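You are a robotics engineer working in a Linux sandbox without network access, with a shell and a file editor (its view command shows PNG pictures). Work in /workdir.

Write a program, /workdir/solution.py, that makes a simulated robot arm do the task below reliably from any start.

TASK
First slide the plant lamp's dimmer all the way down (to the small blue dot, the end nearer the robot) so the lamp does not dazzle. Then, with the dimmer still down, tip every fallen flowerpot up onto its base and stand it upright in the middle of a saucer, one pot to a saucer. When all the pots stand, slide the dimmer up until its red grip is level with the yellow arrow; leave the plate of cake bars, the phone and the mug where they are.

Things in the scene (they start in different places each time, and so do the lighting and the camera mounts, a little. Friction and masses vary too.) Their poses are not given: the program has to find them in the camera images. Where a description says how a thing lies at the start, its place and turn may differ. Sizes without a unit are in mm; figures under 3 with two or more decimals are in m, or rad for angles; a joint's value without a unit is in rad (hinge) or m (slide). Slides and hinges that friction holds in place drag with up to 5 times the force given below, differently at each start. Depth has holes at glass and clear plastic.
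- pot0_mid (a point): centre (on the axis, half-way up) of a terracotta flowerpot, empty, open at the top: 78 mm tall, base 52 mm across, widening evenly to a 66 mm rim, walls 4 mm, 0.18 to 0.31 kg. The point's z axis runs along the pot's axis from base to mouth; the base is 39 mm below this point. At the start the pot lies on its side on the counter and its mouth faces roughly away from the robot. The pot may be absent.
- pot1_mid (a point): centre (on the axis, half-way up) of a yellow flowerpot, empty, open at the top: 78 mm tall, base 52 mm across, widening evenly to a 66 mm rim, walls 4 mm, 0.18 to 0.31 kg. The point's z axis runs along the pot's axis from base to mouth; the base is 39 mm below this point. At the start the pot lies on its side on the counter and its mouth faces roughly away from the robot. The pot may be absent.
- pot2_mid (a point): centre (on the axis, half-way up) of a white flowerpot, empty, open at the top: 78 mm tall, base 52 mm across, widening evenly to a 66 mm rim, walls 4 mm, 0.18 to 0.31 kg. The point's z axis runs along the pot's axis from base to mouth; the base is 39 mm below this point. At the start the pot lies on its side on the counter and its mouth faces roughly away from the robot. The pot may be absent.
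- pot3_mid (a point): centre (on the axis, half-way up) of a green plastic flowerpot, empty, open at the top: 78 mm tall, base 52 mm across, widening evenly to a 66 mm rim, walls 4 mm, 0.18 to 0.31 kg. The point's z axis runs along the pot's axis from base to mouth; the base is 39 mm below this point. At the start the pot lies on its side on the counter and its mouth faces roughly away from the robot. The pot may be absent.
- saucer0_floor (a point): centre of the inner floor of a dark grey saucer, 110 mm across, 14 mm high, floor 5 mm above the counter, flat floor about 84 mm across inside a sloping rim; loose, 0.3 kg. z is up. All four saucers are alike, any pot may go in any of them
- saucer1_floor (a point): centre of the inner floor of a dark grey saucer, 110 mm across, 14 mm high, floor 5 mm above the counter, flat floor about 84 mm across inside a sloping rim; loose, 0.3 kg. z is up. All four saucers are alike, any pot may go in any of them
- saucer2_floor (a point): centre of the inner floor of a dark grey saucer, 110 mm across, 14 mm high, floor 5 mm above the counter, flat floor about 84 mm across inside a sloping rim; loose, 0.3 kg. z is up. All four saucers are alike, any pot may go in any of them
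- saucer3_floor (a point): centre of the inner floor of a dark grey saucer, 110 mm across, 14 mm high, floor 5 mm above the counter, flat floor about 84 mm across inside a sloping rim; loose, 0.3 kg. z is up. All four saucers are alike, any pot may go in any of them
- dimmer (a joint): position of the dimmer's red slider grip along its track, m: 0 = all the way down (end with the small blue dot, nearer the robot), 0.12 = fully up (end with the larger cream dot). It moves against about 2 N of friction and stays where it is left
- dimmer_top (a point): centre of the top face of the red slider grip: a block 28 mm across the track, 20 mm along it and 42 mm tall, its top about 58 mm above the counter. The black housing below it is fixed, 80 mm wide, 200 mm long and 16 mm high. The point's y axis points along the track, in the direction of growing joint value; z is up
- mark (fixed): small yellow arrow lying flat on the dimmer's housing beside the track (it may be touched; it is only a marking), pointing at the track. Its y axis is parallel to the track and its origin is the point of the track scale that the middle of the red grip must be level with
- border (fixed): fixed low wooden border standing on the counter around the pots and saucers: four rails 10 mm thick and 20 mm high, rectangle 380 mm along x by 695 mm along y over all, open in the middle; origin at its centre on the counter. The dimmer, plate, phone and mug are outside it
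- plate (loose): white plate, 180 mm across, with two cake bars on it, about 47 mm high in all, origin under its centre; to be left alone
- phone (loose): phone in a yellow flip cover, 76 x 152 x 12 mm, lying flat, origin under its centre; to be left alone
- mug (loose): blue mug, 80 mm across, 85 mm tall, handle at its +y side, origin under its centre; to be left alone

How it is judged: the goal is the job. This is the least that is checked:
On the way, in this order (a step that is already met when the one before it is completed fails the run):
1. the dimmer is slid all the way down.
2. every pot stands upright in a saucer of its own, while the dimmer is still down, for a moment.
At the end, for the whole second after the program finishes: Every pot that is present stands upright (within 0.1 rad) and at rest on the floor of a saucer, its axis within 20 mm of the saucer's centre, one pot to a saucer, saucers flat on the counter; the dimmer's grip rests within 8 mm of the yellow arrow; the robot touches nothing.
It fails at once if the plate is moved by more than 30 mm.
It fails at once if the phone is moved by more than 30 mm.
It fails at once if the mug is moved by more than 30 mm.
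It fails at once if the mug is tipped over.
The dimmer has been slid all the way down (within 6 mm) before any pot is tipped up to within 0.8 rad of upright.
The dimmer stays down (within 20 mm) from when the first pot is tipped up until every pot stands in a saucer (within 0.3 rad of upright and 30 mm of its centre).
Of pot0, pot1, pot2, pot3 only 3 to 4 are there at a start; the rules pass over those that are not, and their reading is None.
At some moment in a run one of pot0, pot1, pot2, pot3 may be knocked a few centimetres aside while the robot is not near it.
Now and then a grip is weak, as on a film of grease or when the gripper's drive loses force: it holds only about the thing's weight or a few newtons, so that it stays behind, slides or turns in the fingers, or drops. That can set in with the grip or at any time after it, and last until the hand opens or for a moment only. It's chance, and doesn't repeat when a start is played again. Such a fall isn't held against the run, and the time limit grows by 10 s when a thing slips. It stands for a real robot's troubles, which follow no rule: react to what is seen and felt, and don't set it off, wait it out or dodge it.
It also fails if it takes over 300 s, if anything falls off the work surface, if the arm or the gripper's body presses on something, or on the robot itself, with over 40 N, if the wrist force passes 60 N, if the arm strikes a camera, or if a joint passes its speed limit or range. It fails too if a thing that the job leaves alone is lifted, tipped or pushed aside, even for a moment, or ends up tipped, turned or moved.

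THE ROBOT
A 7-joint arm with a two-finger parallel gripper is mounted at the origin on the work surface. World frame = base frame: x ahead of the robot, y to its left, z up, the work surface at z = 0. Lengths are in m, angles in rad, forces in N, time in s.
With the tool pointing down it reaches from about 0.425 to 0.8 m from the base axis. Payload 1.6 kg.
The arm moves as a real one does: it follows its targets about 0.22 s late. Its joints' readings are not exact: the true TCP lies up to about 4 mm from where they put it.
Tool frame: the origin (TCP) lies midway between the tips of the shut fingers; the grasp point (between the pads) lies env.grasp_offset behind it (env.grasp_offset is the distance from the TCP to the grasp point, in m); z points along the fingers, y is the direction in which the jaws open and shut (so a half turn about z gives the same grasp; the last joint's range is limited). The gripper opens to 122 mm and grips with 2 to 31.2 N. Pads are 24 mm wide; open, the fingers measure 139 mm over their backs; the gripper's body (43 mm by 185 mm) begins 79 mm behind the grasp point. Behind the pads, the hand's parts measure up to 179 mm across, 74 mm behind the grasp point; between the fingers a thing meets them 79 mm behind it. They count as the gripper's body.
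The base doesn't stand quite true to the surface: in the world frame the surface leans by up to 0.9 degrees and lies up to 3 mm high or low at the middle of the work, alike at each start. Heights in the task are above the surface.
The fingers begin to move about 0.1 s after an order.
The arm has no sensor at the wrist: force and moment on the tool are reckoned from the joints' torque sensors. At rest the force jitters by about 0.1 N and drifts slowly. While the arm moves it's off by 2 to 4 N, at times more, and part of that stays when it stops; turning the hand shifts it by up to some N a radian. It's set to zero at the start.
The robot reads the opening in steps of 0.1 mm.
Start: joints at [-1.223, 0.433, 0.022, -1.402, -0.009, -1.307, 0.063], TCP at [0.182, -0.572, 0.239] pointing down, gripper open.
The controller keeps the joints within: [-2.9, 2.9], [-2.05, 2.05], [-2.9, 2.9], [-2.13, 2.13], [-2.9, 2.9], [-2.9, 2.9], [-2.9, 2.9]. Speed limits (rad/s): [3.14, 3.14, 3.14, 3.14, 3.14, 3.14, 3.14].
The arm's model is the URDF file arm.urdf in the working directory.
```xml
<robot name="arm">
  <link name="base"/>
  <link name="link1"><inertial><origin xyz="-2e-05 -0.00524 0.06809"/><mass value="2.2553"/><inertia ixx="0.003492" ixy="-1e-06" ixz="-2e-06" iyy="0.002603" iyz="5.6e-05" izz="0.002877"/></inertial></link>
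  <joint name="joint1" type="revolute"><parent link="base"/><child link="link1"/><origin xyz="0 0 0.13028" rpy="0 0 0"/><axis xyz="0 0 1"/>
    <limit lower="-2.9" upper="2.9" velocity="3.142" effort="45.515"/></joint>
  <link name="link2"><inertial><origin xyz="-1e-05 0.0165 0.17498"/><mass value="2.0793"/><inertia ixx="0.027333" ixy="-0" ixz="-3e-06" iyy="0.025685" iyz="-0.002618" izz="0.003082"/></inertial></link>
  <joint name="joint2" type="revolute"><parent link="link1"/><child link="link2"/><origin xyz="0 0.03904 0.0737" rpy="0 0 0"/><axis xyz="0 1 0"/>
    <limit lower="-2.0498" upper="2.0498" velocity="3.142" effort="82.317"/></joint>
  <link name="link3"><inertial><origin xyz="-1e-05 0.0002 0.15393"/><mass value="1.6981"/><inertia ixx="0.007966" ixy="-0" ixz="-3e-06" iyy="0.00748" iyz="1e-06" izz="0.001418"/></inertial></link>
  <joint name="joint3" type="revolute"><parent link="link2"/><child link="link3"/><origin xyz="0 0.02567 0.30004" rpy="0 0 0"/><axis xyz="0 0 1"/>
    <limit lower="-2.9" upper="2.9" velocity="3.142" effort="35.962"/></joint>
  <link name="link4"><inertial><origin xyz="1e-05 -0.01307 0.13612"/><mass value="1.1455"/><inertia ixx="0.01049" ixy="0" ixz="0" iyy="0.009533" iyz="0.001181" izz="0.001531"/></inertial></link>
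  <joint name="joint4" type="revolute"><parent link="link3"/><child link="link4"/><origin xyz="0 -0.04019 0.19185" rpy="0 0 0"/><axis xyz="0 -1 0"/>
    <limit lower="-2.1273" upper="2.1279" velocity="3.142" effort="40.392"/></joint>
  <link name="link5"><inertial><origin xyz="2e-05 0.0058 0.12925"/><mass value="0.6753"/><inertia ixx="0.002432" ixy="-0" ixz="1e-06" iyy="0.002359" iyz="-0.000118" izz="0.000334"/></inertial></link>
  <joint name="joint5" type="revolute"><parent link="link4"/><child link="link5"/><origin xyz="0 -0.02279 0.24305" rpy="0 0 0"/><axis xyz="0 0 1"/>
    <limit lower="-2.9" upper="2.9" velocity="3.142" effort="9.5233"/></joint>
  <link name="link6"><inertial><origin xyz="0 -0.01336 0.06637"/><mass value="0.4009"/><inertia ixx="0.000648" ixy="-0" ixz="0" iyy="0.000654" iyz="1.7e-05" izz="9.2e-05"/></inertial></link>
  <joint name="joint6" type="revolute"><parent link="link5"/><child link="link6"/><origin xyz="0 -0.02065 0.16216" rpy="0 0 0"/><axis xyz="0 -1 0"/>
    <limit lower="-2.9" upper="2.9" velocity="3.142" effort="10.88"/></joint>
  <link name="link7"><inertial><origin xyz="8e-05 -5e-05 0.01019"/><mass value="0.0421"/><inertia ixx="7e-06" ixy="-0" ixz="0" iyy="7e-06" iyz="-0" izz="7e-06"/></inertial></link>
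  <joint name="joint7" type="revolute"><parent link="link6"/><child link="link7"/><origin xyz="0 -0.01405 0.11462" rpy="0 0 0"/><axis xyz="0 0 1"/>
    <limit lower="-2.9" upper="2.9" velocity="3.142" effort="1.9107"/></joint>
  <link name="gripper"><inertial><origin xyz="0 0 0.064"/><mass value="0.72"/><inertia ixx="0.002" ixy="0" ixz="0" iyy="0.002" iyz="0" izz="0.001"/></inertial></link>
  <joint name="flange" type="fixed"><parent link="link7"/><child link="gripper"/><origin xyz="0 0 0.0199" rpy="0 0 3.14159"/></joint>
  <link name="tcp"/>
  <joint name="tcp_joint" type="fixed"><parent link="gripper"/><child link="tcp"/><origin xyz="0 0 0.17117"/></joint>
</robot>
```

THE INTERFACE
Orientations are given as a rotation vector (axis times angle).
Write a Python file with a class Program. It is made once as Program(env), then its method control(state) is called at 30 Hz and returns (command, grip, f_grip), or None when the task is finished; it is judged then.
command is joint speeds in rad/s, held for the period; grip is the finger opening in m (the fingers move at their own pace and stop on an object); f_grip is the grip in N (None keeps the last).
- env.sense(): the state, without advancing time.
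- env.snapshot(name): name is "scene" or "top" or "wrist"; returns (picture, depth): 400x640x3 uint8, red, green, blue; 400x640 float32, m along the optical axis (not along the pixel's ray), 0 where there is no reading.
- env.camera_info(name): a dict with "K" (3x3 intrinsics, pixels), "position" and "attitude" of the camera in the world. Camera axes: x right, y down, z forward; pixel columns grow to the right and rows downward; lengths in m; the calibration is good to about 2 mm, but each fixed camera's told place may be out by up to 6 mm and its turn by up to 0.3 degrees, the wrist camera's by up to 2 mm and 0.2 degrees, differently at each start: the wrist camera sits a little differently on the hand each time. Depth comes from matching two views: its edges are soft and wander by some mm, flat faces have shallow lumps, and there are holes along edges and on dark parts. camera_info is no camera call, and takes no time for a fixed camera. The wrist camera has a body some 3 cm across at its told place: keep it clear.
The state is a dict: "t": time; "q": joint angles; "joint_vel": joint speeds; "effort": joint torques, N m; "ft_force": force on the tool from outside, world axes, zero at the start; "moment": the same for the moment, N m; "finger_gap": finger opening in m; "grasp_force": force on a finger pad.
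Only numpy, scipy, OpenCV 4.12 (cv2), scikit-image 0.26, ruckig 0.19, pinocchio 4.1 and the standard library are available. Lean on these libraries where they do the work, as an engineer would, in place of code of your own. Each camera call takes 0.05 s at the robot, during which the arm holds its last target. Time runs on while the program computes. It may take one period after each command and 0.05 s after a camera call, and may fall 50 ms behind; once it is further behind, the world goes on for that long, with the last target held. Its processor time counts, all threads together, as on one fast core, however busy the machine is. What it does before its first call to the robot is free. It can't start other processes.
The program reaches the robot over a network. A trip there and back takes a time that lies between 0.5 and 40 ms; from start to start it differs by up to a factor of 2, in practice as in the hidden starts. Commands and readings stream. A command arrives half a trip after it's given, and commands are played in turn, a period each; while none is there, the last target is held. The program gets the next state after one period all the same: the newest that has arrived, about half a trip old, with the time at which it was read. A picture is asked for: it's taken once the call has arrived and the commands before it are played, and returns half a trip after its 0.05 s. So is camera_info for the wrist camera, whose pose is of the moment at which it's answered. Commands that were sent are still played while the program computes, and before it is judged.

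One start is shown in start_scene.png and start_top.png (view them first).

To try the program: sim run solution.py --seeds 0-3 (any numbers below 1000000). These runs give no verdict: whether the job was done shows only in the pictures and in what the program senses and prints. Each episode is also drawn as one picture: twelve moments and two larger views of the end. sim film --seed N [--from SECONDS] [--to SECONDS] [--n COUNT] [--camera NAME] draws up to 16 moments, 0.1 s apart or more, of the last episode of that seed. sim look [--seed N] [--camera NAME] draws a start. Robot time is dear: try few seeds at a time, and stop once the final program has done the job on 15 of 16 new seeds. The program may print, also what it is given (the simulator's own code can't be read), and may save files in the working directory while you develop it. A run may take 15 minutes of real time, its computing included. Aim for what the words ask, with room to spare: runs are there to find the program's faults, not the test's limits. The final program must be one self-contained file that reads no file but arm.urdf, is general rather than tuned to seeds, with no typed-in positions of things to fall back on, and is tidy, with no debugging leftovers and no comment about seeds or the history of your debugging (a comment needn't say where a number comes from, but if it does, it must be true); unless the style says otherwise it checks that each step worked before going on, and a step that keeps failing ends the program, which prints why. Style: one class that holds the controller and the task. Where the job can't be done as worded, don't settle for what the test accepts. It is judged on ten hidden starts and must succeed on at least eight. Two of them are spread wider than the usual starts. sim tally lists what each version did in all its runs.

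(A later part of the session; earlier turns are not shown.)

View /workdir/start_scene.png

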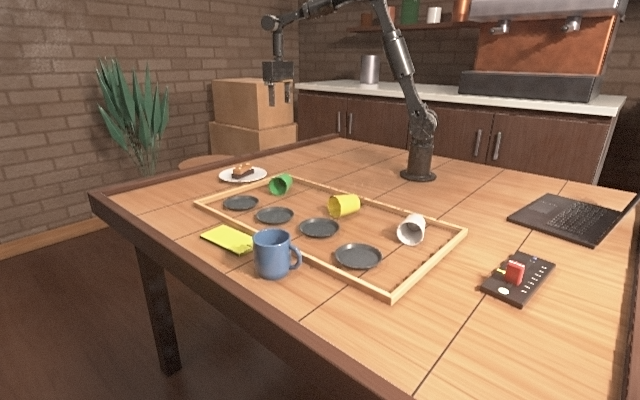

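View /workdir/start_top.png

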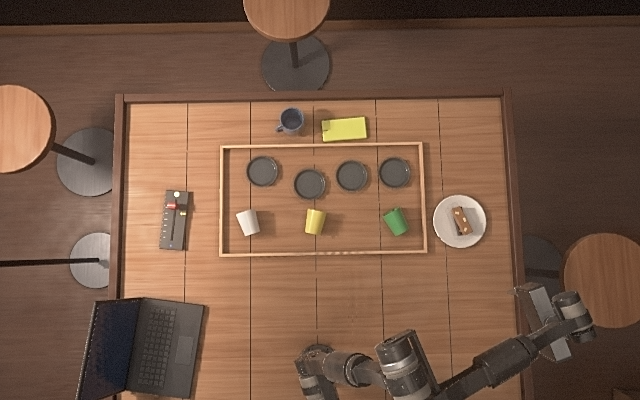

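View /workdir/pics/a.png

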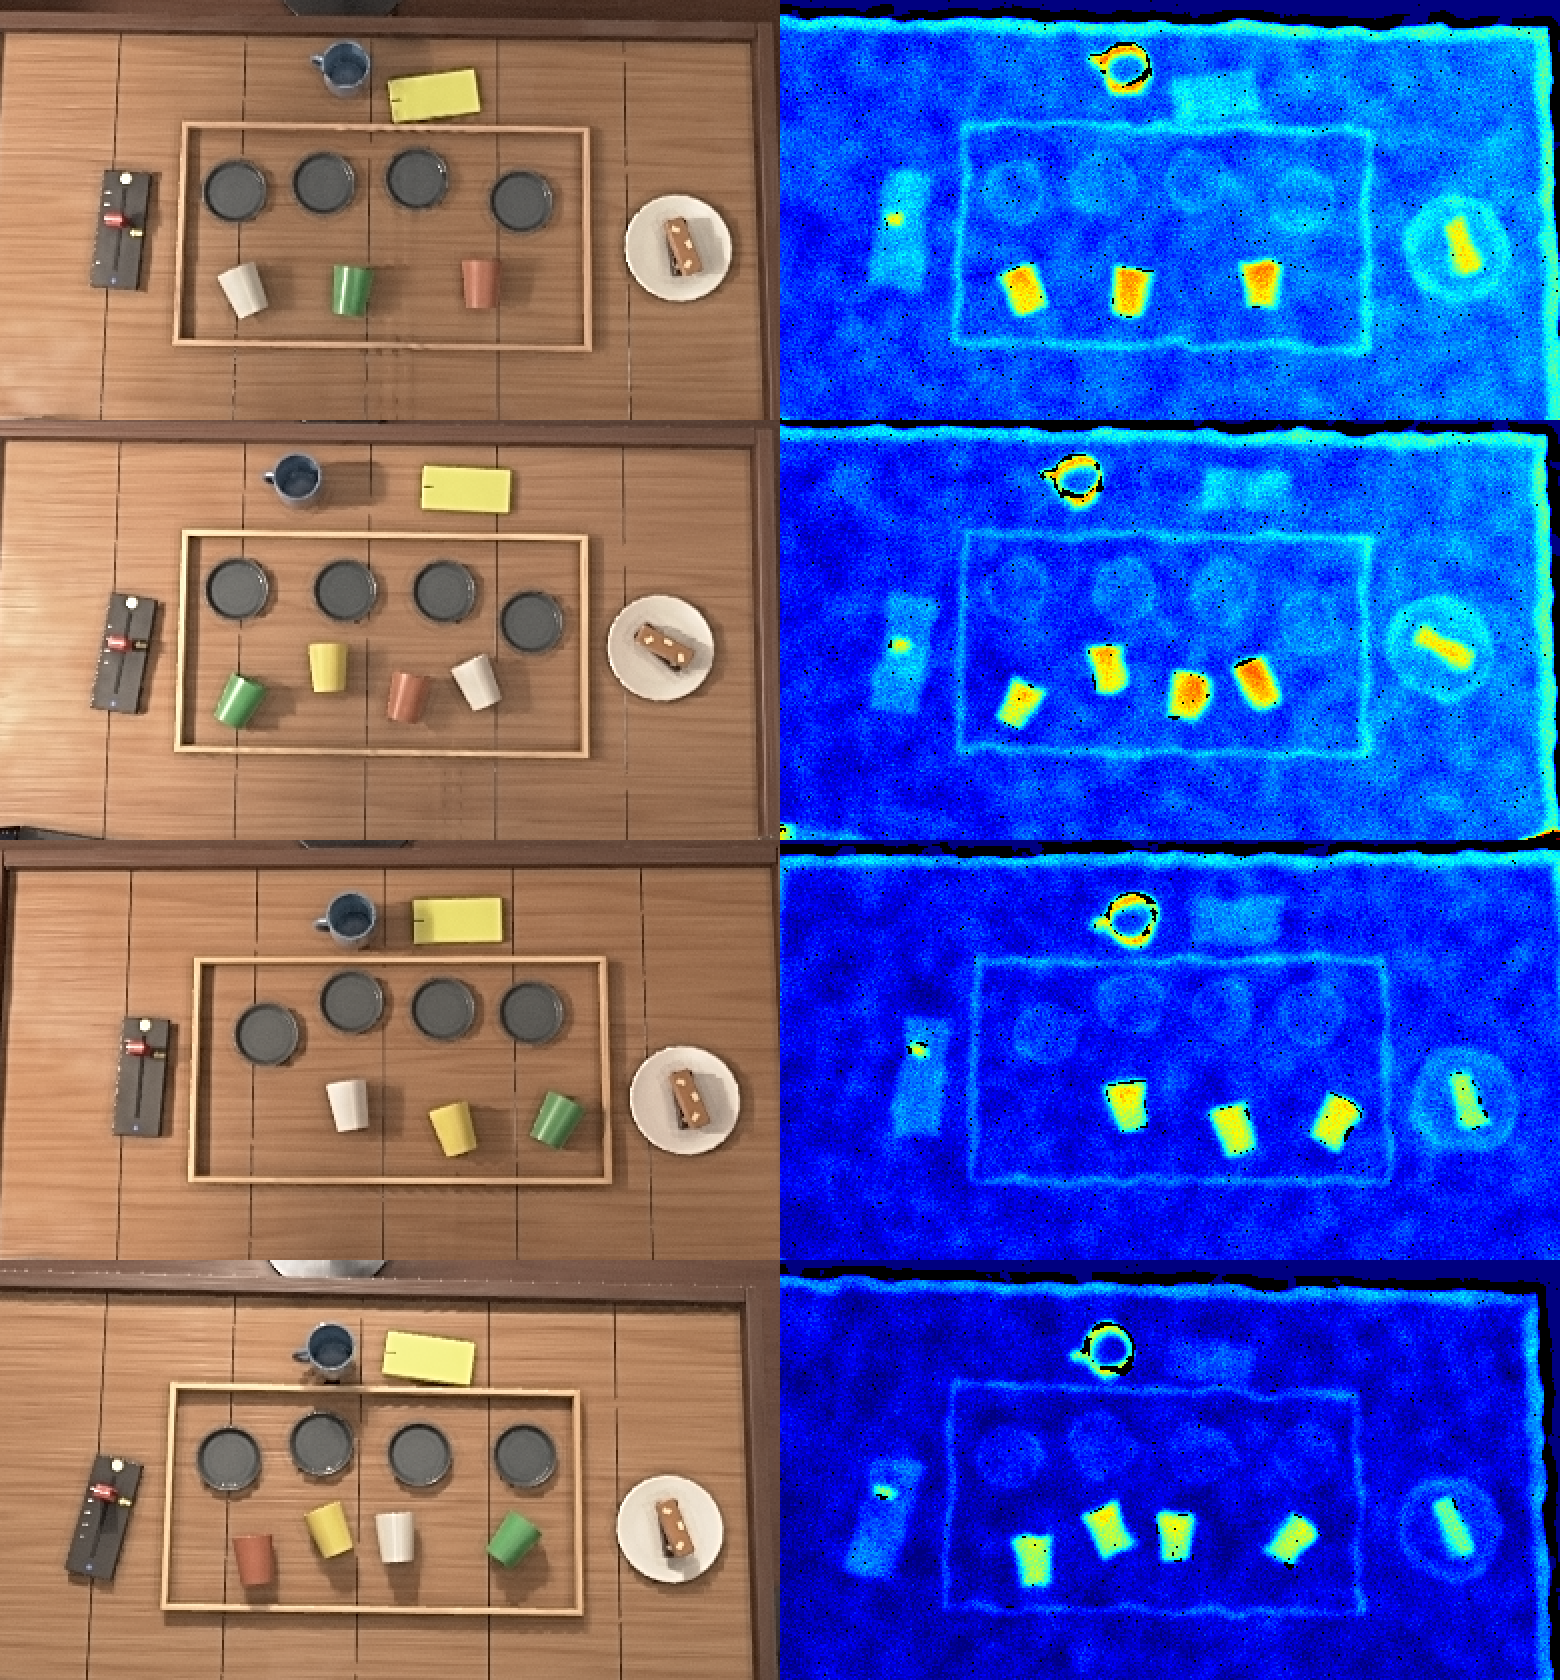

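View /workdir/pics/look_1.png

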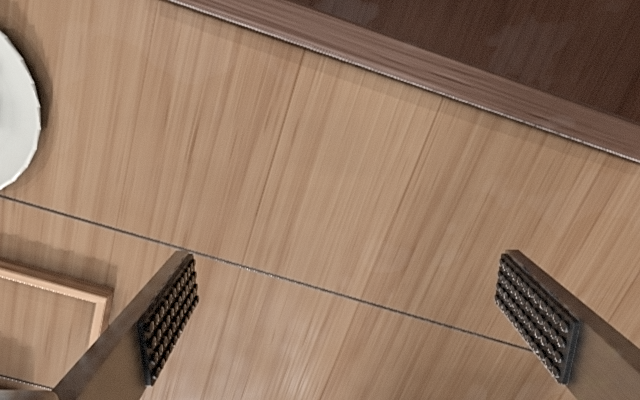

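```bash
cd /workdir; cat > dev/v2.py <<'E'
import pickle,glob,cv2,numpy as np, pinocchio as pin
from scipy.spatial.transform import Rotation as R
np.set_printoptions(precision=4,suppress=True)
m=pin.buildModelFromUrdf('arm.urdf');dd=m.createData();fid=m.getFrameId('tcp')
for f in sorted(glob.glob('data/probe_*.pkl')):
    d=pickle.load(open(f,'rb'))
    pin.framesForwardKinematics(m,dd,d['state']['q']);T=dd.oMf[fid].homogeneous
    im,dep,ci=d['wrist']
    C=np.eye(4);C[:3,:3]=R.from_rotvec(ci['attitude']).as_matrix();C[:3,3]=ci['position']
    M=np.linalg.inv(T)@C
    print(M, dep[dep>0].min(), dep[300,170],dep[300,525])
    for n in('wrist','top'):
        im,dep,ci=d[n]
        K=ci['K'];Rc=R.from_rotvec(ci['attitude']).as_matrix()
        v,u=np.mgrid[:400,:640]
        P=np.stack([(u-K[0,2])/K[0,0]*dep,(v-K[1,2])/K[1,1]*dep,dep],-1)@Rc.T+ci['position']
        p=P[(dep>0)&(abs(P[...,2])<.025)]
        for i in range(5):
            c=np.linalg.lstsq(np.c_[p[:,:2]-[.55,0],np.ones(len(p))],p[:,2],rcond=None)[0]
            r=p[:,2]-np.c_[p[:,:2]-[.55,0],np.ones(len(p))]@c; s=r.std(); p=p[abs(r)<2.5*s]
        print(n,c,s)
        if n=='top':
            for uv in [(300,230),(300,180),(175,220),(222,146),(425,252)]: print(uv,P[uv[1],uv[0]])
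print(T)
E
python dev/v2.py
```

```text
[[-0.0007 -0.9585 -0.285   0.0758]
 [ 1.     -0.0007 -0.     -0.0102]
 [-0.0002 -0.285   0.9585 -0.151 ]
 [ 0.      0.      0.      1.    ]] 0.076970555 0.13366733 0.14191233
wrist [ 0.0023 -0.0099  0.0023] 0.000760458584471931
top [ 0.0024 -0.0062  0.0073] 0.005566274528356532
(300, 230) [0.4355 0.0471 0.0536]
(300, 180) [0.6073 0.0516 0.0102]
(175, 220) [0.4663 0.4696 0.0088]
(222, 146) [0.7208 0.3199 0.0156]
(425, 252) [ 0.3688 -0.3679  0.0205]
[[-0.0007 -0.9585 -0.2851  0.0758]
 [ 1.     -0.0007  0.     -0.0102]
 [-0.0002 -0.2851  0.9585 -0.151 ]
 [ 0.      0.      0.      1.    ]] 0.07480796 0.0 0.14140981
wrist [ 0.001 -0.01   0.003] 0.00076079379931688
top [ 0.0042 -0.0106  0.0042] 0.005575391975158827
(300, 230) [0.4151 0.0424 0.0014]
(300, 180) [0.5862 0.0454 0.0068]
(175, 220) [0.4426 0.4673 0.0082]
(222, 146) [0.698  0.3144 0.0181]
(425, 252) [ 0.3472 -0.3819  0.0098]
[[-0.0008 -0.9585 -0.2851  0.0758]
 [ 1.     -0.0008 -0.     -0.0101]
 [-0.0002 -0.2851  0.9585 -0.151 ]
 [ 0.      0.      0.      1.    ]] 0.07745846 0.13558735 0.14186975
wrist [-0.0017 -0.012  -0.0023] 0.000770505651581203
top [ 0.005  -0.0044 -0.0022] 0.005797077997940948
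(300, 230) [ 0.4333  0.0775 -0.0093]
(300, 180) [ 0.6034  0.0787 -0.008 ]
(175, 220) [ 0.4659  0.4995 -0.0015]
(222, 146) [0.7198 0.3467 0.0022]
(425, 252) [ 0.3609 -0.3365  0.0069]
[[-0.0007 -0.9585 -0.2851  0.0758]
 [ 1.     -0.0008 -0.     -0.0102]
 [-0.0002 -0.2851  0.9585 -0.1511]
 [ 0.      0.      0.      1.    ]] 0.07715287 0.13966495 0.13936603
wrist [ 0.0003 -0.0103 -0.0001] 0.0007709339455141411
top [ 0.0038 -0.0008 -0.0091] 0.006009728720246032
(300, 230) [ 0.4424  0.0404 -0.0152]
(300, 180) [ 0.6113  0.0436 -0.004 ]
(175, 220) [0.4682 0.4546 0.0036]
(222, 146) [ 0.7254  0.3131 -0.011 ]
(425, 252) [ 0.3748 -0.3812 -0.0094]
[[ 0.3026 -0.9531  0.003   0.1834]
 [-0.9531 -0.3026  0.006  -0.5692]
 [-0.0048 -0.0047 -1.      0.2351]
 [ 0.      0.      0.      1.    ]]
```

```bash
cd /workdir; cat > dev/explore.py <<'E'
import numpy as np, pickle, time, pinocchio as pin, cv2
from scipy.spatial.transform import Rotation as R
from scipy.interpolate import CubicSpline
DT=1/30
def pose(p,z,x):
    z=np.array(z,float);z/=np.linalg.norm(z);x=np.array(x,float);x-=z*(x@z);x/=np.linalg.norm(x)
    T=np.eye(4);T[:3,:3]=np.c_[x,np.cross(z,x),z];T[:3,3]=p;return T
class Program:
    def __init__(s, env):
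        s.env=env;s.m=pin.buildModelFromUrdf('arm.urdf');s.d=s.m.createData();s.f=s.m.getFrameId('tcp')
        s.st=env.sense();s.q=s.st['q'].copy();s.g=.122;s.fg=20;s.log=[];s.shots={}
        s.gen=s.run()
    def fk(s,q):
        pin.framesForwardKinematics(s.m,s.d,q);return s.d.oMf[s.f].homogeneous
    def ik(s,T,q):
        q=q.copy()
        for i in range(200):
            J=pin.computeFrameJacobian(s.m,s.d,q,s.f,pin.LOCAL_WORLD_ALIGNED);F=s.fk(q)
            e=np.r_[T[:3,3]-F[:3,3],pin.log3(T[:3,:3]@F[:3,:3].T)]
            if np.abs(e).max()<1e-5:break
            dq=J.T@np.linalg.solve(J@J.T+1e-4*np.eye(6),e);q+=dq*min(1,.2/np.abs(dq).max())
            q[3]=max(q[3],-2.1)
        else: print('ikfail',e)
        return q
    def line(s,T,dur):
        A=s.fk(s.q);w=pin.log3(T[:3,:3]@A[:3,:3].T);qs=[s.q]
        for u in np.linspace(0,1,21)[1:]:
            B=np.eye(4);B[:3,3]=A[:3,3]+u*(T[:3,3]-A[:3,3]);B[:3,:3]=pin.exp3(u*w)@A[:3,:3];qs.append(s.ik(B,qs[-1]))
        sp=CubicSpline(np.linspace(0,1,21),qs);n=int(dur/DT)
        for u in np.arange(1,n+1)/n:
            yield sp(u**3*(10-15*u+6*u*u))
        yield from s.wait(.8)
        print('t %.1f'%s.st['t'],np.round(s.q,2),'err',np.round((s.fk(s.st['q'])-T)[:3,3]*1e3,1),np.round(s.st['ft_force'],1))
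    def wait(s,t):
        for i in range(int(t/DT)): yield s.q
    def shot(s,key,n='wrist'):
        s.shots[key]=s.env.snapshot(n)+(s.env.camera_info(n),s.st); return s.shots[key]
    def run(s):
        im,dep,ci,_=s.shot('top','top')
        K=ci['K'];Rc=R.from_rotvec(ci['attitude']).as_matrix();v,u=np.mgrid[:400,:640]
        P=np.stack([(u-K[0,2])/K[0,0]*dep,(v-K[1,2])/K[1,1]*dep,dep],-1)@Rc.T+ci['position']
        dn=[0,0,-1]
        t=np.radians(16.6);zz=[np.sin(t),0,-np.cos(t)]
        yield from s.line(pose([.46,0,.45],zz,[1,0,0]),3);s.shot('survey');s.shot('top2','top');s.shot('scene','scene')
        yield from s.line(pose([.47,.47,.15],dn,[1,0,0]),3);s.shot('dimmer')
        yield from s.line(pose([.62,.1,.2],dn,[1,0,0]),2);s.shot('saucer')
        mk=(P[...,2]>.035)&(P[...,2]<.09)&(abs(P[...,0]-.5)<.15)&(abs(P[...,1])<.33)&(dep>0)
        n,lab,stt,_=cv2.connectedComponentsWithStats(mk.astype(np.uint8))
        cs=[P[lab==i].mean(0) for i in range(1,n) if stt[i,4]>100];c=min(cs,key=lambda c:abs(c[1]))
        yield from s.line(pose([c[0],c[1],.18],dn,[1,0,0]),2);im,dep,ci,_=s.shot('pot')
        K=ci['K'];Rc=R.from_rotvec(ci['attitude']).as_matrix()
        P=np.stack([(u-K[0,2])/K[0,0]*dep,(v-K[1,2])/K[1,1]*dep,dep],-1)@Rc.T+ci['position']
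        mk=(P[...,2]>.03)&(P[...,2]<.09)&(np.linalg.norm(P[...,:2]-c[:2],axis=-1)<.06)&(dep>0)
        p=P[mk];c=p.mean(0);a=np.linalg.eigh(np.cov(p[:,:2].T))[1][:,1];a=np.r_[a*np.sign(a[0]),0];c[2]=.03
        print(c,a)
        al=np.radians(35);z=-a*np.sin(al)+np.array(dn)*np.cos(al)
        c=c-a*.004
        yield from s.line(pose(c-z*.07,z,a),2);s.shot('pre')
        yield from s.line(pose(c+z*.0115,z,a),2);s.shot('at')
        s.g=0;s.fg=30;yield from s.wait(1.5);s.shot('closed');print(s.st['finger_gap'],s.st['grasp_force'])
        yield from s.line(pose(c+z*.0115+[0,0,.1],z,a),2);s.shot('lift');print(s.st['finger_gap'],s.st['grasp_force'])
        al=np.radians(40);h=np.array([np.cos(.7),np.sin(.7),0])
        yield from s.line(pose([.66,c[1],.16],h*np.cos(al)+np.array(dn)*np.sin(al),[0,0,1]),4);s.shot('turned');s.shot('scene2','scene');print(s.st['finger_gap'],s.st['grasp_force'])
        yield from s.wait(2);s.shot('turned2')
        pickle.dump((s.shots,s.log),open('data/ex_%d.pkl'%int(time.time()*1000%1e9),'wb'))
    def control(s,st):
        s.st=st;s.log.append((st,s.q.copy()))
        q=next(s.gen,None)
        if q is None:return None
        v=(q-s.q)/DT;s.q=q.copy();return v,s.g,s.fg
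E
sim run dev/explore.py --seeds 1-2 --film; ls data pics
```

```text
seed 1: ran (31.97 s, 0.06 s of it while the program computed)
  peaks (forces smoothed over 0.04 s; joint_speed as a share of its limit): {'wrist_N': 2.76, 'joint_speed': 0.36}
  printed:
    t 3.9 [-0.61 -0.16  0.6  -1.59  0.09 -1.4  -0.  ] err [ 0.5 -2.   3.7] [-0.4  5.9  0.3]
    t 7.8 [ 0.19  0.67  1.07 -1.5  -0.59 -1.32  1.31] err [ 4.5 -1.4  2.1] [2.8 4.9 1.1]
    t 10.7 [-0.49  0.55  1.09 -1.55 -0.49 -1.35  0.65] err [ 2.8 -2.3  2.2] [0.7 5.7 0.4]
    t 13.5 [-0.95  0.23  1.13 -1.96 -0.23 -1.1   0.27] err [ 2.8 -2.   2.6] [1.6 6.7 2.6]
    [ 0.48283869 -0.05882902  0.03      ] [0.99600999 0.0892418  0.        ]
    t 16.4 [-0.58  0.84  0.98 -1.5  -0.48 -1.76  0.4 ] err [ 2.4 -2.7  1.2] [ 1.6  4.5 -2.9]
    t 19.2 [-0.62  0.86  0.95 -1.69 -0.51 -1.58  0.44] err [ 2.8 -2.7  0.9] [ 2.6  4.7 -1. ]
    0.060888 29.487184916181377
    t 23.6 [-0.65  0.72  1.01 -1.63 -0.41 -1.73  0.39] err [ 2.5 -2.4  1.3] [ 2.9  6.8 -4.3]
    0.060888 29.691953584542716
    t 28.5 [-1.37  0.77  1.53 -2.04 -0.45 -0.37 -0.48] err [ 2.7 -3.8  0.8] [-3.1  4.7 -1.8]
    0.060888 29.605656333578736
seed 2: ran (31.92 s)
  peaks (forces smoothed over 0.04 s; joint_speed as a share of its limit): {'wrist_N': 3.75, 'joint_speed': 0.36}
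  printed:
    t 3.9 [-0.61 -0.16  0.6  -1.59  0.09 -1.4  -0.  ] err [ 0.5 -2.   3.7] [ 0.5 -0.8  0. ]
    t 7.8 [ 0.19  0.67  1.07 -1.5  -0.59 -1.32  1.31] err [ 4.5 -1.4  2.1] [-1.   1.  -0.8]
    t 10.7 [-0.49  0.55  1.09 -1.55 -0.49 -1.35  0.65] err [ 2.8 -2.4  2.2] [-0.8  1.1 -1.2]
    t 13.5 [-0.73  0.26  1.15 -1.94 -0.26 -1.11  0.53] err [ 3.2 -1.6  2.6] [ 0.5 -0.3  0.2]
    [0.4864247  0.05670522 0.03      ] [0.98964563 0.14353229 0.        ]
    t 16.4 [-0.41  0.86  1.02 -1.48 -0.44 -1.76  0.54] err [ 2.9 -2.3  1. ] [-0.4  2.5  1.5]
    t 19.2 [-0.45  0.88  1.   -1.67 -0.47 -1.57  0.58] err [ 3.3 -2.2  0.7] [0.3 2.5 1.2]
    0.059118 29.74044889473589
    t 23.6 [-0.48  0.75  1.05 -1.61 -0.36 -1.72  0.54] err [ 3.  -1.9  1.1] [-0.6 -0.4 -3.2]
    0.059118 29.68198695272804
    ikfail [-0.00263831  0.0006681  -0.00231264 -0.00118529  0.00424378  0.0025777 ]
    ikfail [-0.00542981  0.00161899 -0.00480059 -0.00211662  0.00880953  0.00536403]
    ikfail [-0.00580662  0.0020206  -0.00509787 -0.0020089   0.00933726  0.00598802]
    t 28.5 [-1.11  0.57  1.36 -2.1  -0.24 -0.16 -0.49] err [ 8.6 -4.7  6.3] [-2.   0.4 -0.9]
    0.059118 29.74891589878098
seed 1 drawn, picture: /workdir/pics/film_6_1.png
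seed 2 drawn, picture: /workdir/pics/film_6_2.png
2 run
data:
ex_225182733.pkl
ex_225184553.pkl
probe_224989286.pkl
probe_224989288.pkl
probe_224989289.pkl
probe_224989320.pkl

pics:
a.png
film_6_1.png
film_6_2.png
look_1.png
```

```bash
cd /workdir; cat > dev/v3.py <<'E'
import pickle,glob,cv2,numpy as np,sys
from scipy.spatial.transform import Rotation as R
sh,log=pickle.load(open(sorted(glob.glob('data/ex_*.pkl'))[0],'rb'))
def cloud(im,dep,ci):
    K=ci['K'];Rc=R.from_rotvec(ci['attitude']).as_matrix()
    v,u=np.mgrid[:400,:640]
    return np.stack([(u-K[0,2])/K[0,0]*dep,(v-K[1,2])/K[1,1]*dep,dep],-1)@Rc.T+ci['position']
for nm,keys in(('a',['survey','dimmer','saucer','pot']),('b',['pre','closed','lift','turned'])):
  rows=[]
  for k in keys:
    im,dep,ci,st=sh[k];P=cloud(im,dep,ci)
    z=np.clip((P[...,2]+.01)/.09*255,0,255) if nm=='a' else np.clip((dep-.07)/.2*255,0,255)
    c=cv2.applyColorMap(z.astype(np.uint8),cv2.COLORMAP_JET); c[dep==0]=0
    rows.append(np.hstack([im[...,::-1],c]))
  cv2.imwrite(f'pics/{nm}.png',np.vstack(rows))
np.set_printoptions(precision=4,suppress=True,linewidth=150)
for st,q in log[0:130:5]: print(round(st['t'],3),q[[0,1,3]],st['q'][[0,1,3]],st['q']-q)
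E
python dev/v3.py
```

View /workdir/pics/a.png

View /workdir/pics/b.png

View /workdir/pics/film_6_1.png

```text
0.0 [-1.2237  0.4332 -1.4094] [-1.2237  0.4332 -1.4094] [0. 0. 0. 0. 0. 0. 0.]
0.217 [-1.2229  0.4313 -1.4114] [-1.2237  0.4329 -1.4094] [-0.0009  0.0016 -0.0003  0.002  -0.0001 -0.0005  0.0009]
0.383 [-1.2175  0.4193 -1.424 ] [-1.2237  0.4308 -1.4095] [-0.0062  0.0115 -0.0023  0.0145 -0.0019 -0.0037  0.005 ]
0.55 [-1.2045  0.3907 -1.4531] [-1.222   0.4195 -1.4157] [-0.0175  0.0288 -0.0079  0.0375 -0.0058 -0.0104  0.012 ]
0.717 [-1.182   0.3429 -1.4994] [-1.2078  0.3936 -1.4419] [-0.0258  0.0507 -0.0166  0.0575 -0.0095 -0.0136  0.0203]
0.883 [-1.1487  0.2768 -1.5583] [-1.1849  0.3495 -1.4843] [-0.0362  0.0727 -0.0229  0.074  -0.012  -0.0138  0.0276]
1.05 [-1.1043  0.1961 -1.6219] [-1.1531  0.2873 -1.5391] [-0.0488  0.0912 -0.0319  0.0827 -0.016  -0.0094  0.0315]
1.217 [-1.0493  0.1073 -1.6805] [-1.111   0.2099 -1.5997] [-0.0617  0.1027 -0.0431  0.0807 -0.0205 -0.002   0.0297]
1.383 [-0.9853  0.0188 -1.7254] [-1.0584  0.1232 -1.6576] [-0.0731  0.1045 -0.0559  0.0678 -0.0251  0.0046  0.0224]
1.55 [-0.916  -0.0602 -1.7506] [-0.9968  0.035  -1.7043] [-0.0808  0.0952 -0.069   0.0463 -0.0282  0.0129  0.011 ]
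1.717 [-0.8466 -0.1218 -1.7542] [-0.9294 -0.0458 -1.7333] [-0.0828  0.0761 -0.0803  0.0209 -0.0282  0.0167 -0.0012]
1.883 [-0.7823 -0.1621 -1.7385] [-0.8609 -0.1114 -1.7418] [-0.0785  0.0507 -0.0874 -0.0033 -0.024   0.0156 -0.0125]
2.05 [-0.7273 -0.182  -1.7093] [-0.794  -0.1569 -1.7393] [-0.0666  0.0251 -0.0888 -0.03   -0.0161  0.0112 -0.0193]
2.217 [-0.6836 -0.1862 -1.6741] [-0.7313 -0.1827 -1.7152] [-0.0477  0.0035 -0.0828 -0.0412 -0.0059  0.0066 -0.0217]
2.383 [-0.6513 -0.1814 -1.64  ] [-0.6854 -0.1917 -1.683 ] [-0.0341 -0.0104 -0.0724 -0.043   0.0012  0.0023 -0.0208]
2.55 [-0.6297 -0.1736 -1.613 ] [-0.6506 -0.1921 -1.6502] [-0.0209 -0.0185 -0.0569 -0.0372  0.0068 -0.0011 -0.0174]
2.717 [-0.6173 -0.1674 -1.5959] [-0.6295 -0.1841 -1.6176] [-0.0121 -0.0166 -0.0388 -0.0218  0.0051 -0.0009 -0.0121]
2.883 [-0.6123 -0.1645 -1.5885] [-0.6186 -0.173  -1.5961] [-0.0063 -0.0085 -0.0221 -0.0076  0.0016 -0.002  -0.0073]
3.05 [-0.6115 -0.164  -1.5873] [-0.6135 -0.1667 -1.5851] [-0.002  -0.0027 -0.0102  0.0022 -0.0016 -0.0032 -0.0039]
3.217 [-0.6115 -0.164  -1.5873] [-0.6118 -0.1646 -1.5812] [-0.0004 -0.0006 -0.0057  0.0061 -0.0031 -0.0036 -0.0025]
3.383 [-0.6115 -0.164  -1.5873] [-0.6112 -0.1641 -1.5801] [ 0.0003 -0.0002 -0.0045  0.0072 -0.0034 -0.0036 -0.0021]
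3.55 [-0.6115 -0.164  -1.5873] [-0.6108 -0.1641 -1.5798] [ 0.0007 -0.0001 -0.0041  0.0075 -0.0035 -0.0036 -0.0021]
3.717 [-0.6115 -0.164  -1.5873] [-0.6105 -0.1641 -1.5797] [ 0.001  -0.0001 -0.004   0.0076 -0.0035 -0.0036 -0.002 ]
4.033 [-0.6115 -0.164  -1.5873] [-0.6103 -0.1642 -1.5797] [ 0.0011 -0.0002 -0.0039  0.0076 -0.0034 -0.0036 -0.002 ]
4.2 [-0.6104 -0.1641 -1.5891] [-0.6102 -0.1641 -1.5797] [ 0.0002  0.     -0.006   0.0095 -0.003  -0.0048 -0.0052]
4.367 [-0.6054 -0.1645 -1.5975] [-0.6106 -0.1641 -1.5797] [-0.0052  0.0003 -0.0139  0.0179 -0.001  -0.0093 -0.016 ]
```

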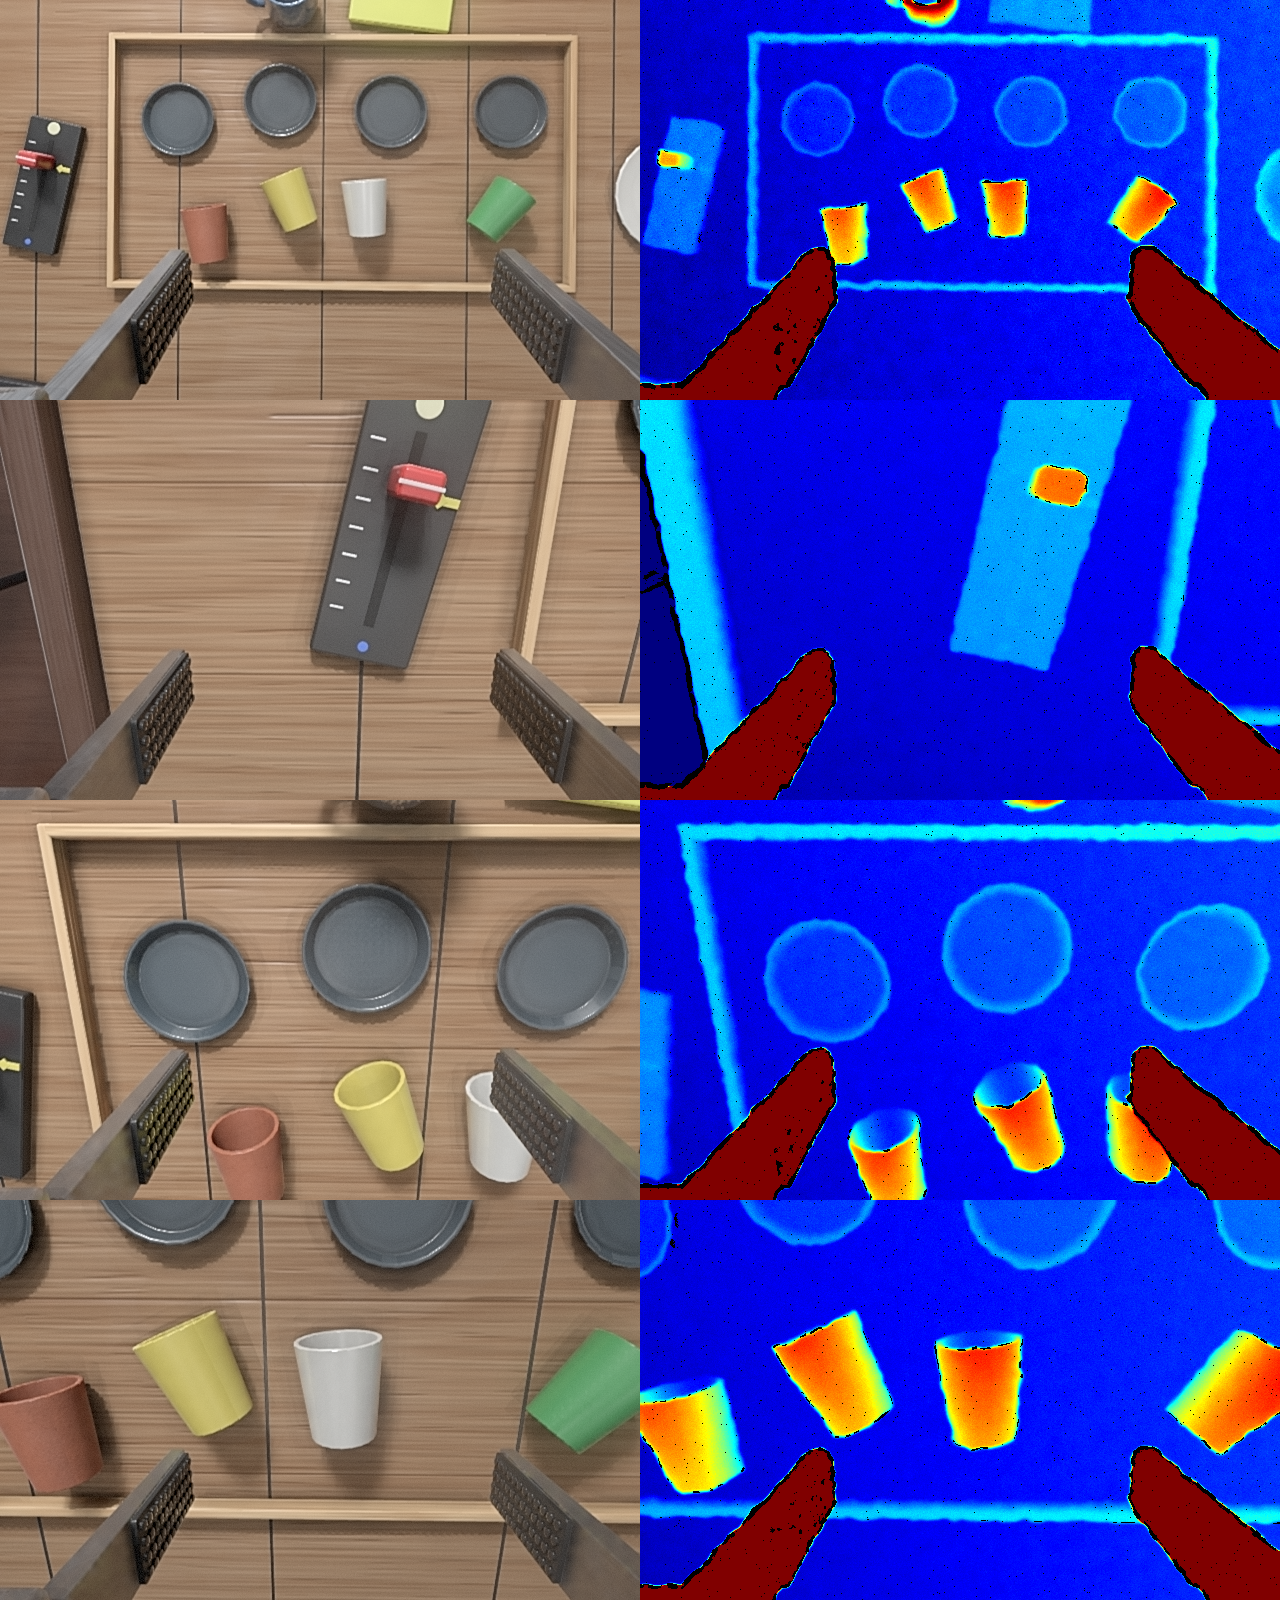

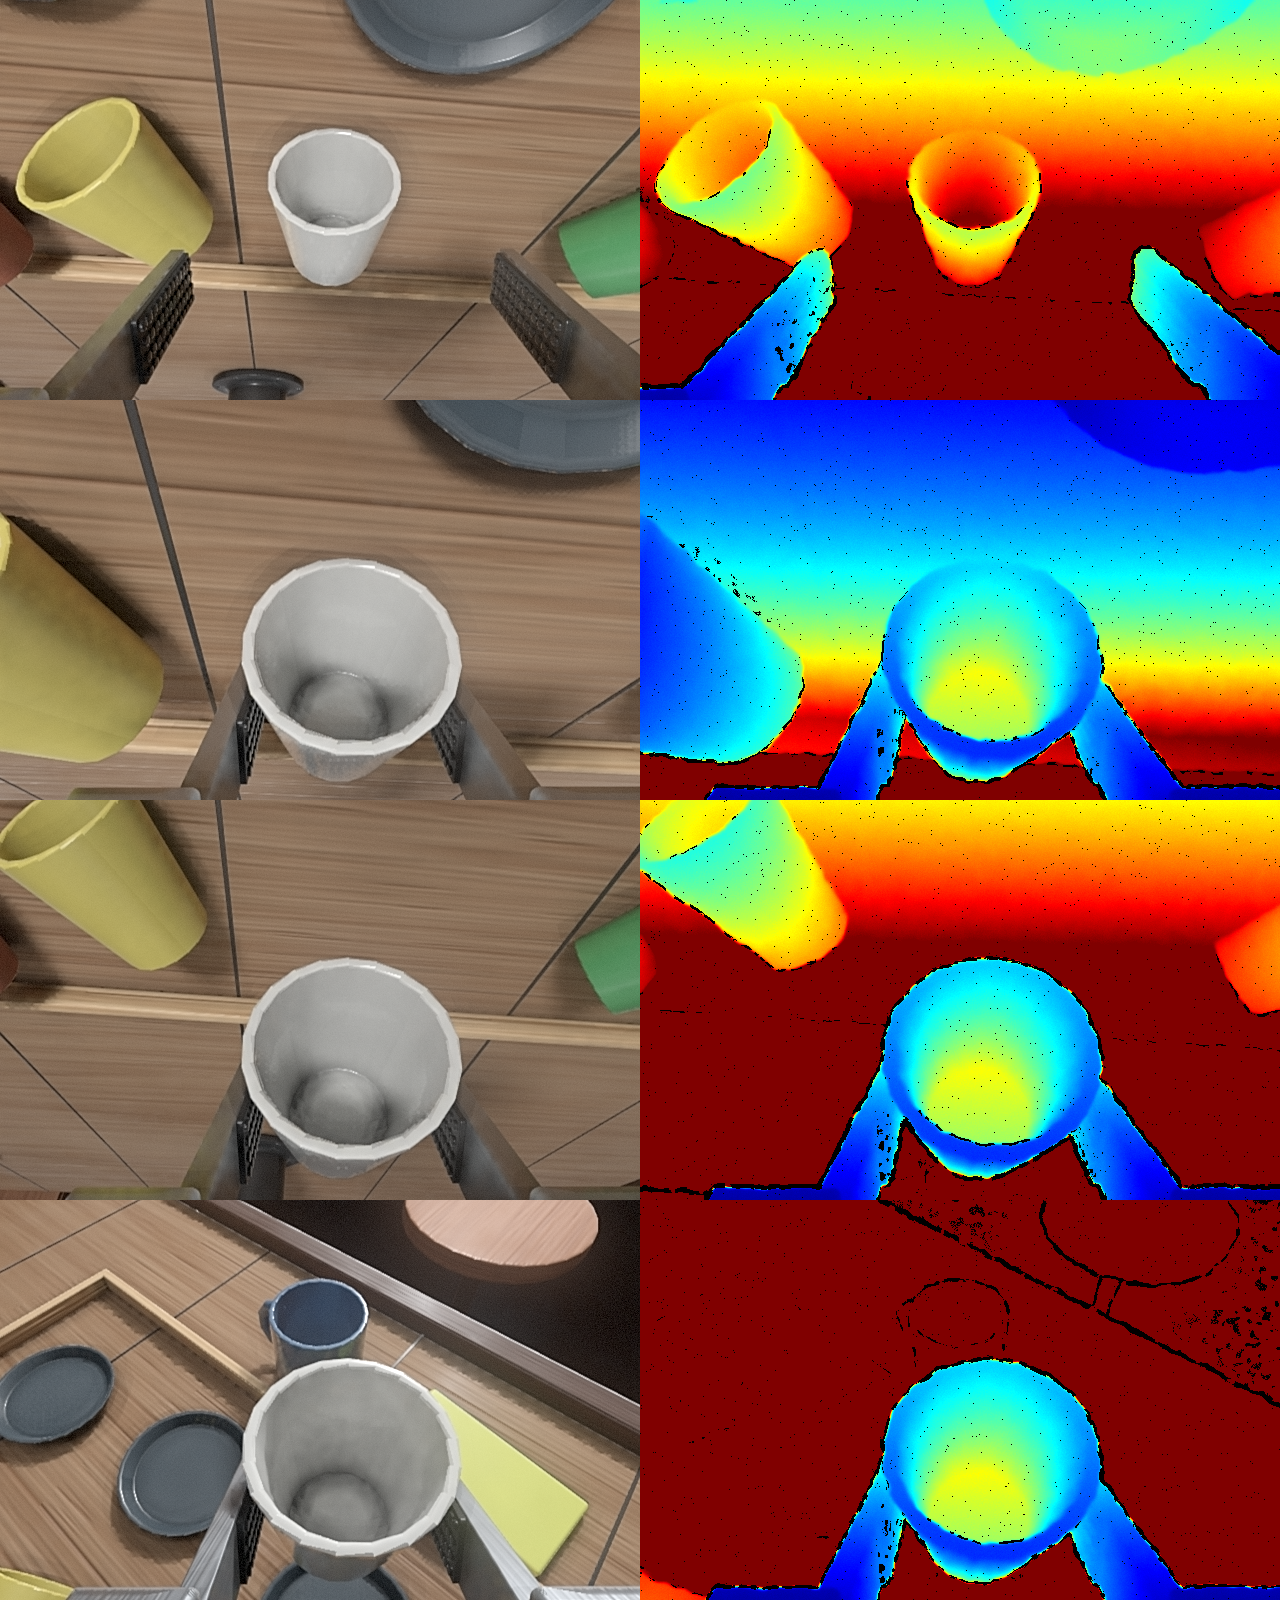

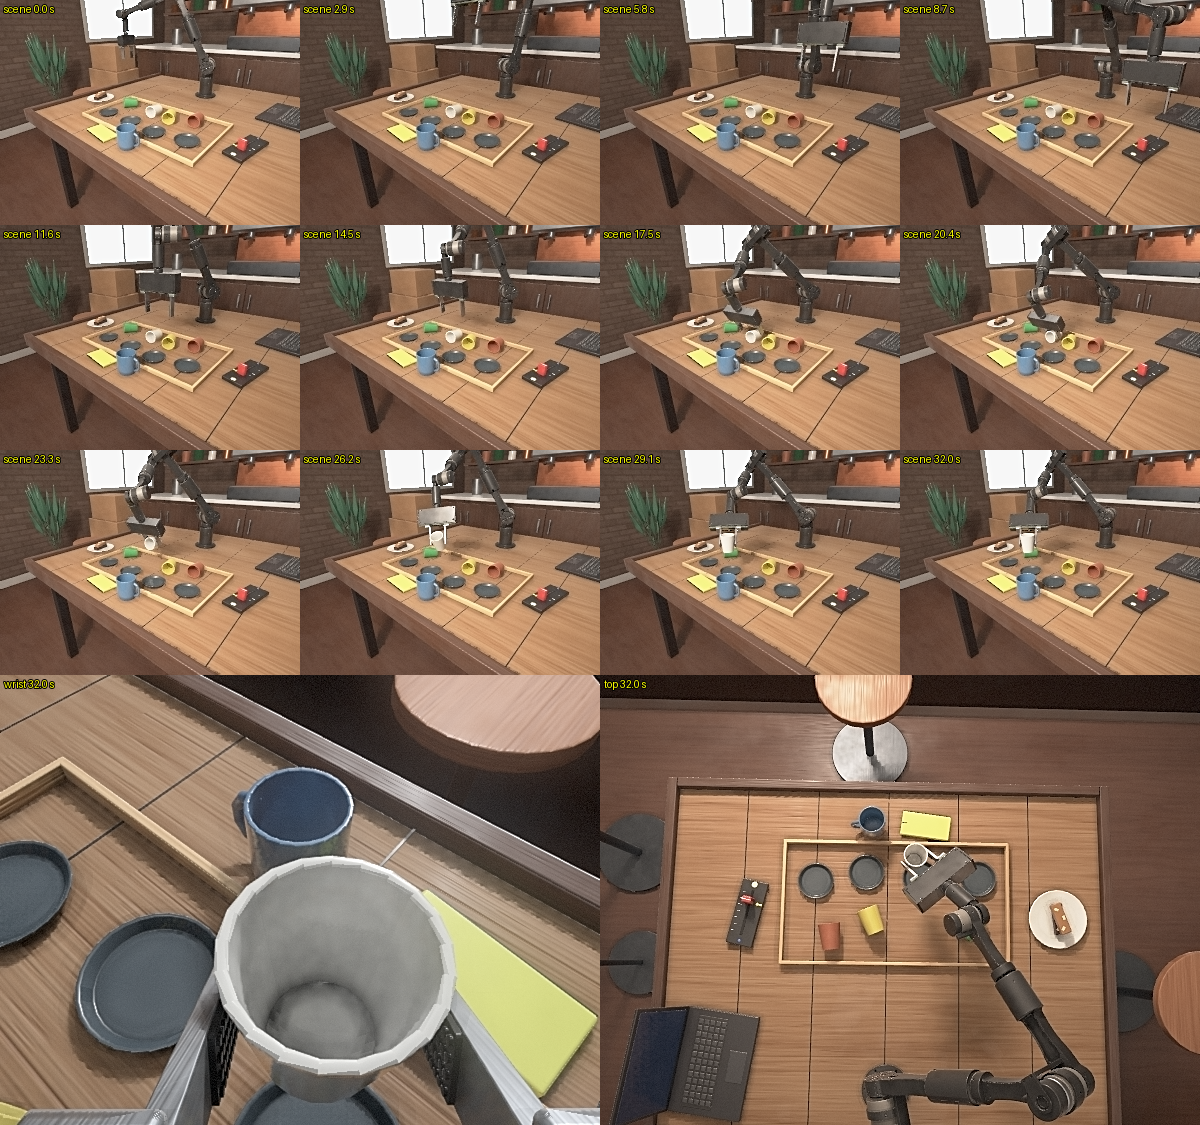

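```bash
cd /workdir; cat > dev/v4.py <<'E'
import pickle,glob,cv2,numpy as np,sys,pinocchio as pin
from scipy.spatial.transform import Rotation as R
np.set_printoptions(precision=4,suppress=True,linewidth=150)
m=pin.buildModelFromUrdf('arm.urdf');dd=m.createData();fid=m.getFrameId('tcp')
def cloud(im,dep,ci):
    K=ci['K'];Rc=R.from_rotvec(ci['attitude']).as_matrix()
    v,u=np.mgrid[:400,:640]
    return np.stack([(u-K[0,2])/K[0,0]*dep,(v-K[1,2])/K[1,1]*dep,dep],-1)@Rc.T+ci['position']
for f in sorted(glob.glob('data/ex_*.pkl')):
  sh,log=pickle.load(open(f,'rb'))
  for k in('survey','turned'):
    im,dep,ci,st=sh[k];P=cloud(im,dep,ci)
    pin.framesForwardKinematics(m,dd,st['q']);T=dd.oMf[fid].homogeneous
    p=(P[(dep>0)&(dep<.2)]-T[:3,3])@T[:3,:3]
    if k=='survey':
      for z in np.arange(-.1,.005,.01):
        s=p[(p[:,2]>z)&(p[:,2]<z+.01)]
        for sg in(1,-1):
          t=s[s[:,1]*sg>0]
          if len(t)>20: print('%.2f'%z,np.percentile(t[:,0],[3,97]),np.percentile(t[:,1],[3,97]),end=' | ')
        print()
  for k in ('survey','dimmer','saucer','pot','pre'):
    im,dep,ci,st=sh[k];P=cloud(im,dep,ci)
    p=P[(dep>0)&(abs(P[...,2])<.015)][::7]
    for i in range(6):
        A=np.c_[p[:,:2]-[.55,0],np.ones(len(p))];c=np.linalg.lstsq(A,p[:,2],rcond=None)[0]
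        r=p[:,2]-A@c; s=r.std(); p=p[abs(r)<2*s]
    print(k,c,s)
  im,dep,ci,st=sh['survey'];hsv=cv2.cvtColor(im,cv2.COLOR_RGB2HSV);P=cloud(im,dep,ci)
  n,lab,stt,_=cv2.connectedComponentsWithStats(((P[...,2]>.03)&(P[...,2]<.1)&(dep>0)).astype(np.uint8))
  for i in range(1,n):
    if stt[i,4]>100: print(P[lab==i].mean(0),np.percentile(hsv[lab==i],[5,50,95],axis=0).T.ravel())
  im=sh['dimmer'][0];cv2.imwrite('pics/d_%s.png'%f[-7:-4],cv2.resize(im[:300,250:550,::-1],None,fx=3,fy=3))
  hsv=cv2.cvtColor(im,cv2.COLOR_RGB2HSV)
  if '733' in f: print([hsv[v,u] for u,v in[(415,72),(420,86),(450,104),(430,10),(362,247),(360,200),(200,100)]])
  g=np.array([(s['t'],s['finger_gap'],s['grasp_force']) for s,q in log]);i=np.argmax(g[:,1]<.12);print(g[i-3:i+30:3].T)
  F=np.array([s['ft_force'] for s,q in log]);print(F.min(0),F.max(0))
E
python dev/v4.py
```

```text

-0.09 [0.0116 0.0172] [-0.0734 -0.0643] | 
-0.08 [0.0018 0.0102] [0.0618 0.0643] | -0.08 [0.0031 0.0105] [-0.0734 -0.0641] | 
-0.07 [-0.0058  0.0103] [0.0618 0.0677] | -0.07 [-0.0051  0.0102] [-0.0724 -0.0642] | 
-0.06 [-0.0109  0.0099] [0.0615 0.0684] | -0.06 [-0.0109  0.0101] [-0.0709 -0.0635] | 
-0.05 [-0.012   0.0098] [0.0595 0.068 ] | -0.05 [-0.0127  0.0098] [-0.0714 -0.0615] | 
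-0.04 [-0.0116  0.0098] [0.0594 0.0698] | -0.04 [-0.0117  0.0102] [-0.0723 -0.0613] | 
-0.03 [-0.0141  0.01  ] [0.0595 0.0721] | -0.03 [-0.0159  0.0099] [-0.0741 -0.0616] | 
-0.02 [-0.0136  0.0097] [0.0594 0.071 ] | -0.02 [-0.0196  0.0101] [-0.0781 -0.0615] | 
-0.01 [-0.0196  0.0097] [0.0598 0.0731] | -0.01 [-0.0174  0.0095] [-0.0768 -0.0616] | 
-0.00 [-0.0312  0.0079] [0.0624 0.092 ] | -0.00 [-0.0408  0.0076] [-0.0898 -0.0635] | 
survey [ 0.0051 -0.0123  0.001 ] 0.0009712439811691052
dimmer [ 0.0125 -0.009   0.0044] 0.0005787470788589078
saucer [ 0.0089 -0.0145  0.003 ] 0.0007239033606668439
pot [ 0.0049 -0.0161  0.0013] 0.0006232527901504541
pre [ 0.0075 -0.0201  0.0033] 0.0005345041908622018
[0.752  0.0462 0.0582] [ 10.  16. 114.   6.  34.  65.  79.  99. 149.]
[0.5477 0.4125 0.0455] [  0.     0.   179.    53.   132.   195.3   89.85 182.5  255.  ]
[0.49   0.0472 0.0525] [ 24.  26.  26. 100. 112. 118. 172. 203. 214.]
[ 0.4768 -0.2477  0.0543] [ 42.  63.  64.  71.  83.  92. 110. 166. 179.]
[ 0.4792 -0.0585  0.0536] [ 16.  23.  30.   5.   8.  31. 164. 200. 215.]
[0.4431 0.1665 0.0505] [  8.     8.     9.   106.   116.   131.75 123.   166.   180.  ]
[array([  0, 132, 220], dtype=uint8), array([179,  37, 233], dtype=uint8), array([ 27, 101, 214], dtype=uint8), array([ 28,  33, 224], dtype=uint8), array([112, 122, 229], dtype=uint8), array([  0,   3, 102], dtype=uint8), array([ 13,  92, 161], dtype=uint8)]
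[[19.2917 19.3917 19.4917 19.5917 19.6917 19.7917 19.8917 19.9917 20.0917 20.1917 20.2917]
 [ 0.1219  0.1197  0.1038  0.0846  0.0651  0.0609  0.0609  0.0609  0.0609  0.0609  0.0609]
 [ 0.      0.      0.      0.      0.4483 29.4908 29.4924 29.4865 29.4863 29.4884 29.4879]]
[-3.5773 -1.1206 -6.8902] [3.9496 7.7881 3.2345]

-0.09 [0.0127 0.0166] [-0.0737 -0.0632] | 
-0.08 [0.0017 0.0093] [0.0632 0.0653] | -0.08 [0.0033 0.01  ] [-0.0735 -0.0628] | 
-0.07 [-0.0056  0.0093] [0.0633 0.0688] | -0.07 [-0.0058  0.0096] [-0.0712 -0.0627] | 
-0.06 [-0.0121  0.0091] [0.0634 0.0698] | -0.06 [-0.0117  0.0096] [-0.0701 -0.0626] | 
-0.05 [-0.0129  0.0091] [0.0609 0.0701] | -0.05 [-0.0128  0.0095] [-0.0701 -0.0601] | 
-0.04 [-0.0138  0.0091] [0.0611 0.0742] | -0.04 [-0.0134  0.0092] [-0.0709 -0.0599] | 
-0.03 [-0.0142  0.009 ] [0.0612 0.0742] | -0.03 [-0.0179  0.0092] [-0.0745 -0.0598] | 
-0.02 [-0.0169  0.0087] [0.0613 0.0755] | -0.02 [-0.0178  0.009 ] [-0.0788 -0.0596] | 
-0.01 [-0.019   0.0088] [0.0612 0.0734] | -0.01 [-0.0191  0.0094] [-0.0808 -0.0597] | 
-0.00 [-0.0332  0.007 ] [0.0637 0.1122] | -0.00 [-0.0423  0.0066] [-0.0956 -0.0623] | 
survey [ 0.006  -0.014   0.0003] 0.0009709785271470947
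dimmer [ 0.0134 -0.0114  0.005 ] 0.0005826883514631787
saucer [ 0.01   -0.017   0.0026] 0.0007238901865686413
pot [ 0.0081 -0.0176  0.002 ] 0.000623753338131582
pre [ 0.0108 -0.0223  0.0048] 0.0005250963386043668
[0.7533 0.0455 0.0585] [  0.   114.   174.     9.    20.    63.65  83.   117.   171.  ]
[0.5791 0.4    0.0456] [  0.   3. 179.   5.  83. 178. 107. 196. 255.]
[0.4837 0.0529 0.0517] [  0.  140.  170.    2.    3.   25.  166.  222.  244.7]
[ 0.4579 -0.2769  0.0542] [ 46.6  66.   66.   51.   84.   99.4 112.  173.  207. ]
[ 0.4426 -0.1144  0.053 ] [ 22.  25.  25.  99. 112. 124. 169. 223. 235.]
[[19.3    19.4    19.5    19.6    19.7    19.8    19.9    20.     20.1    20.2    20.3   ]
 [ 0.1219  0.1197  0.1038  0.0846  0.0651  0.061   0.061   0.0591  0.0591  0.0591  0.0591]
 [ 0.      0.      0.      0.      0.3399 29.6195 29.6206 29.74   29.7491 29.7357 29.736 ]]
[-3.7554 -3.1181 -4.7616] [2.4655 3.2992 3.7457]
```

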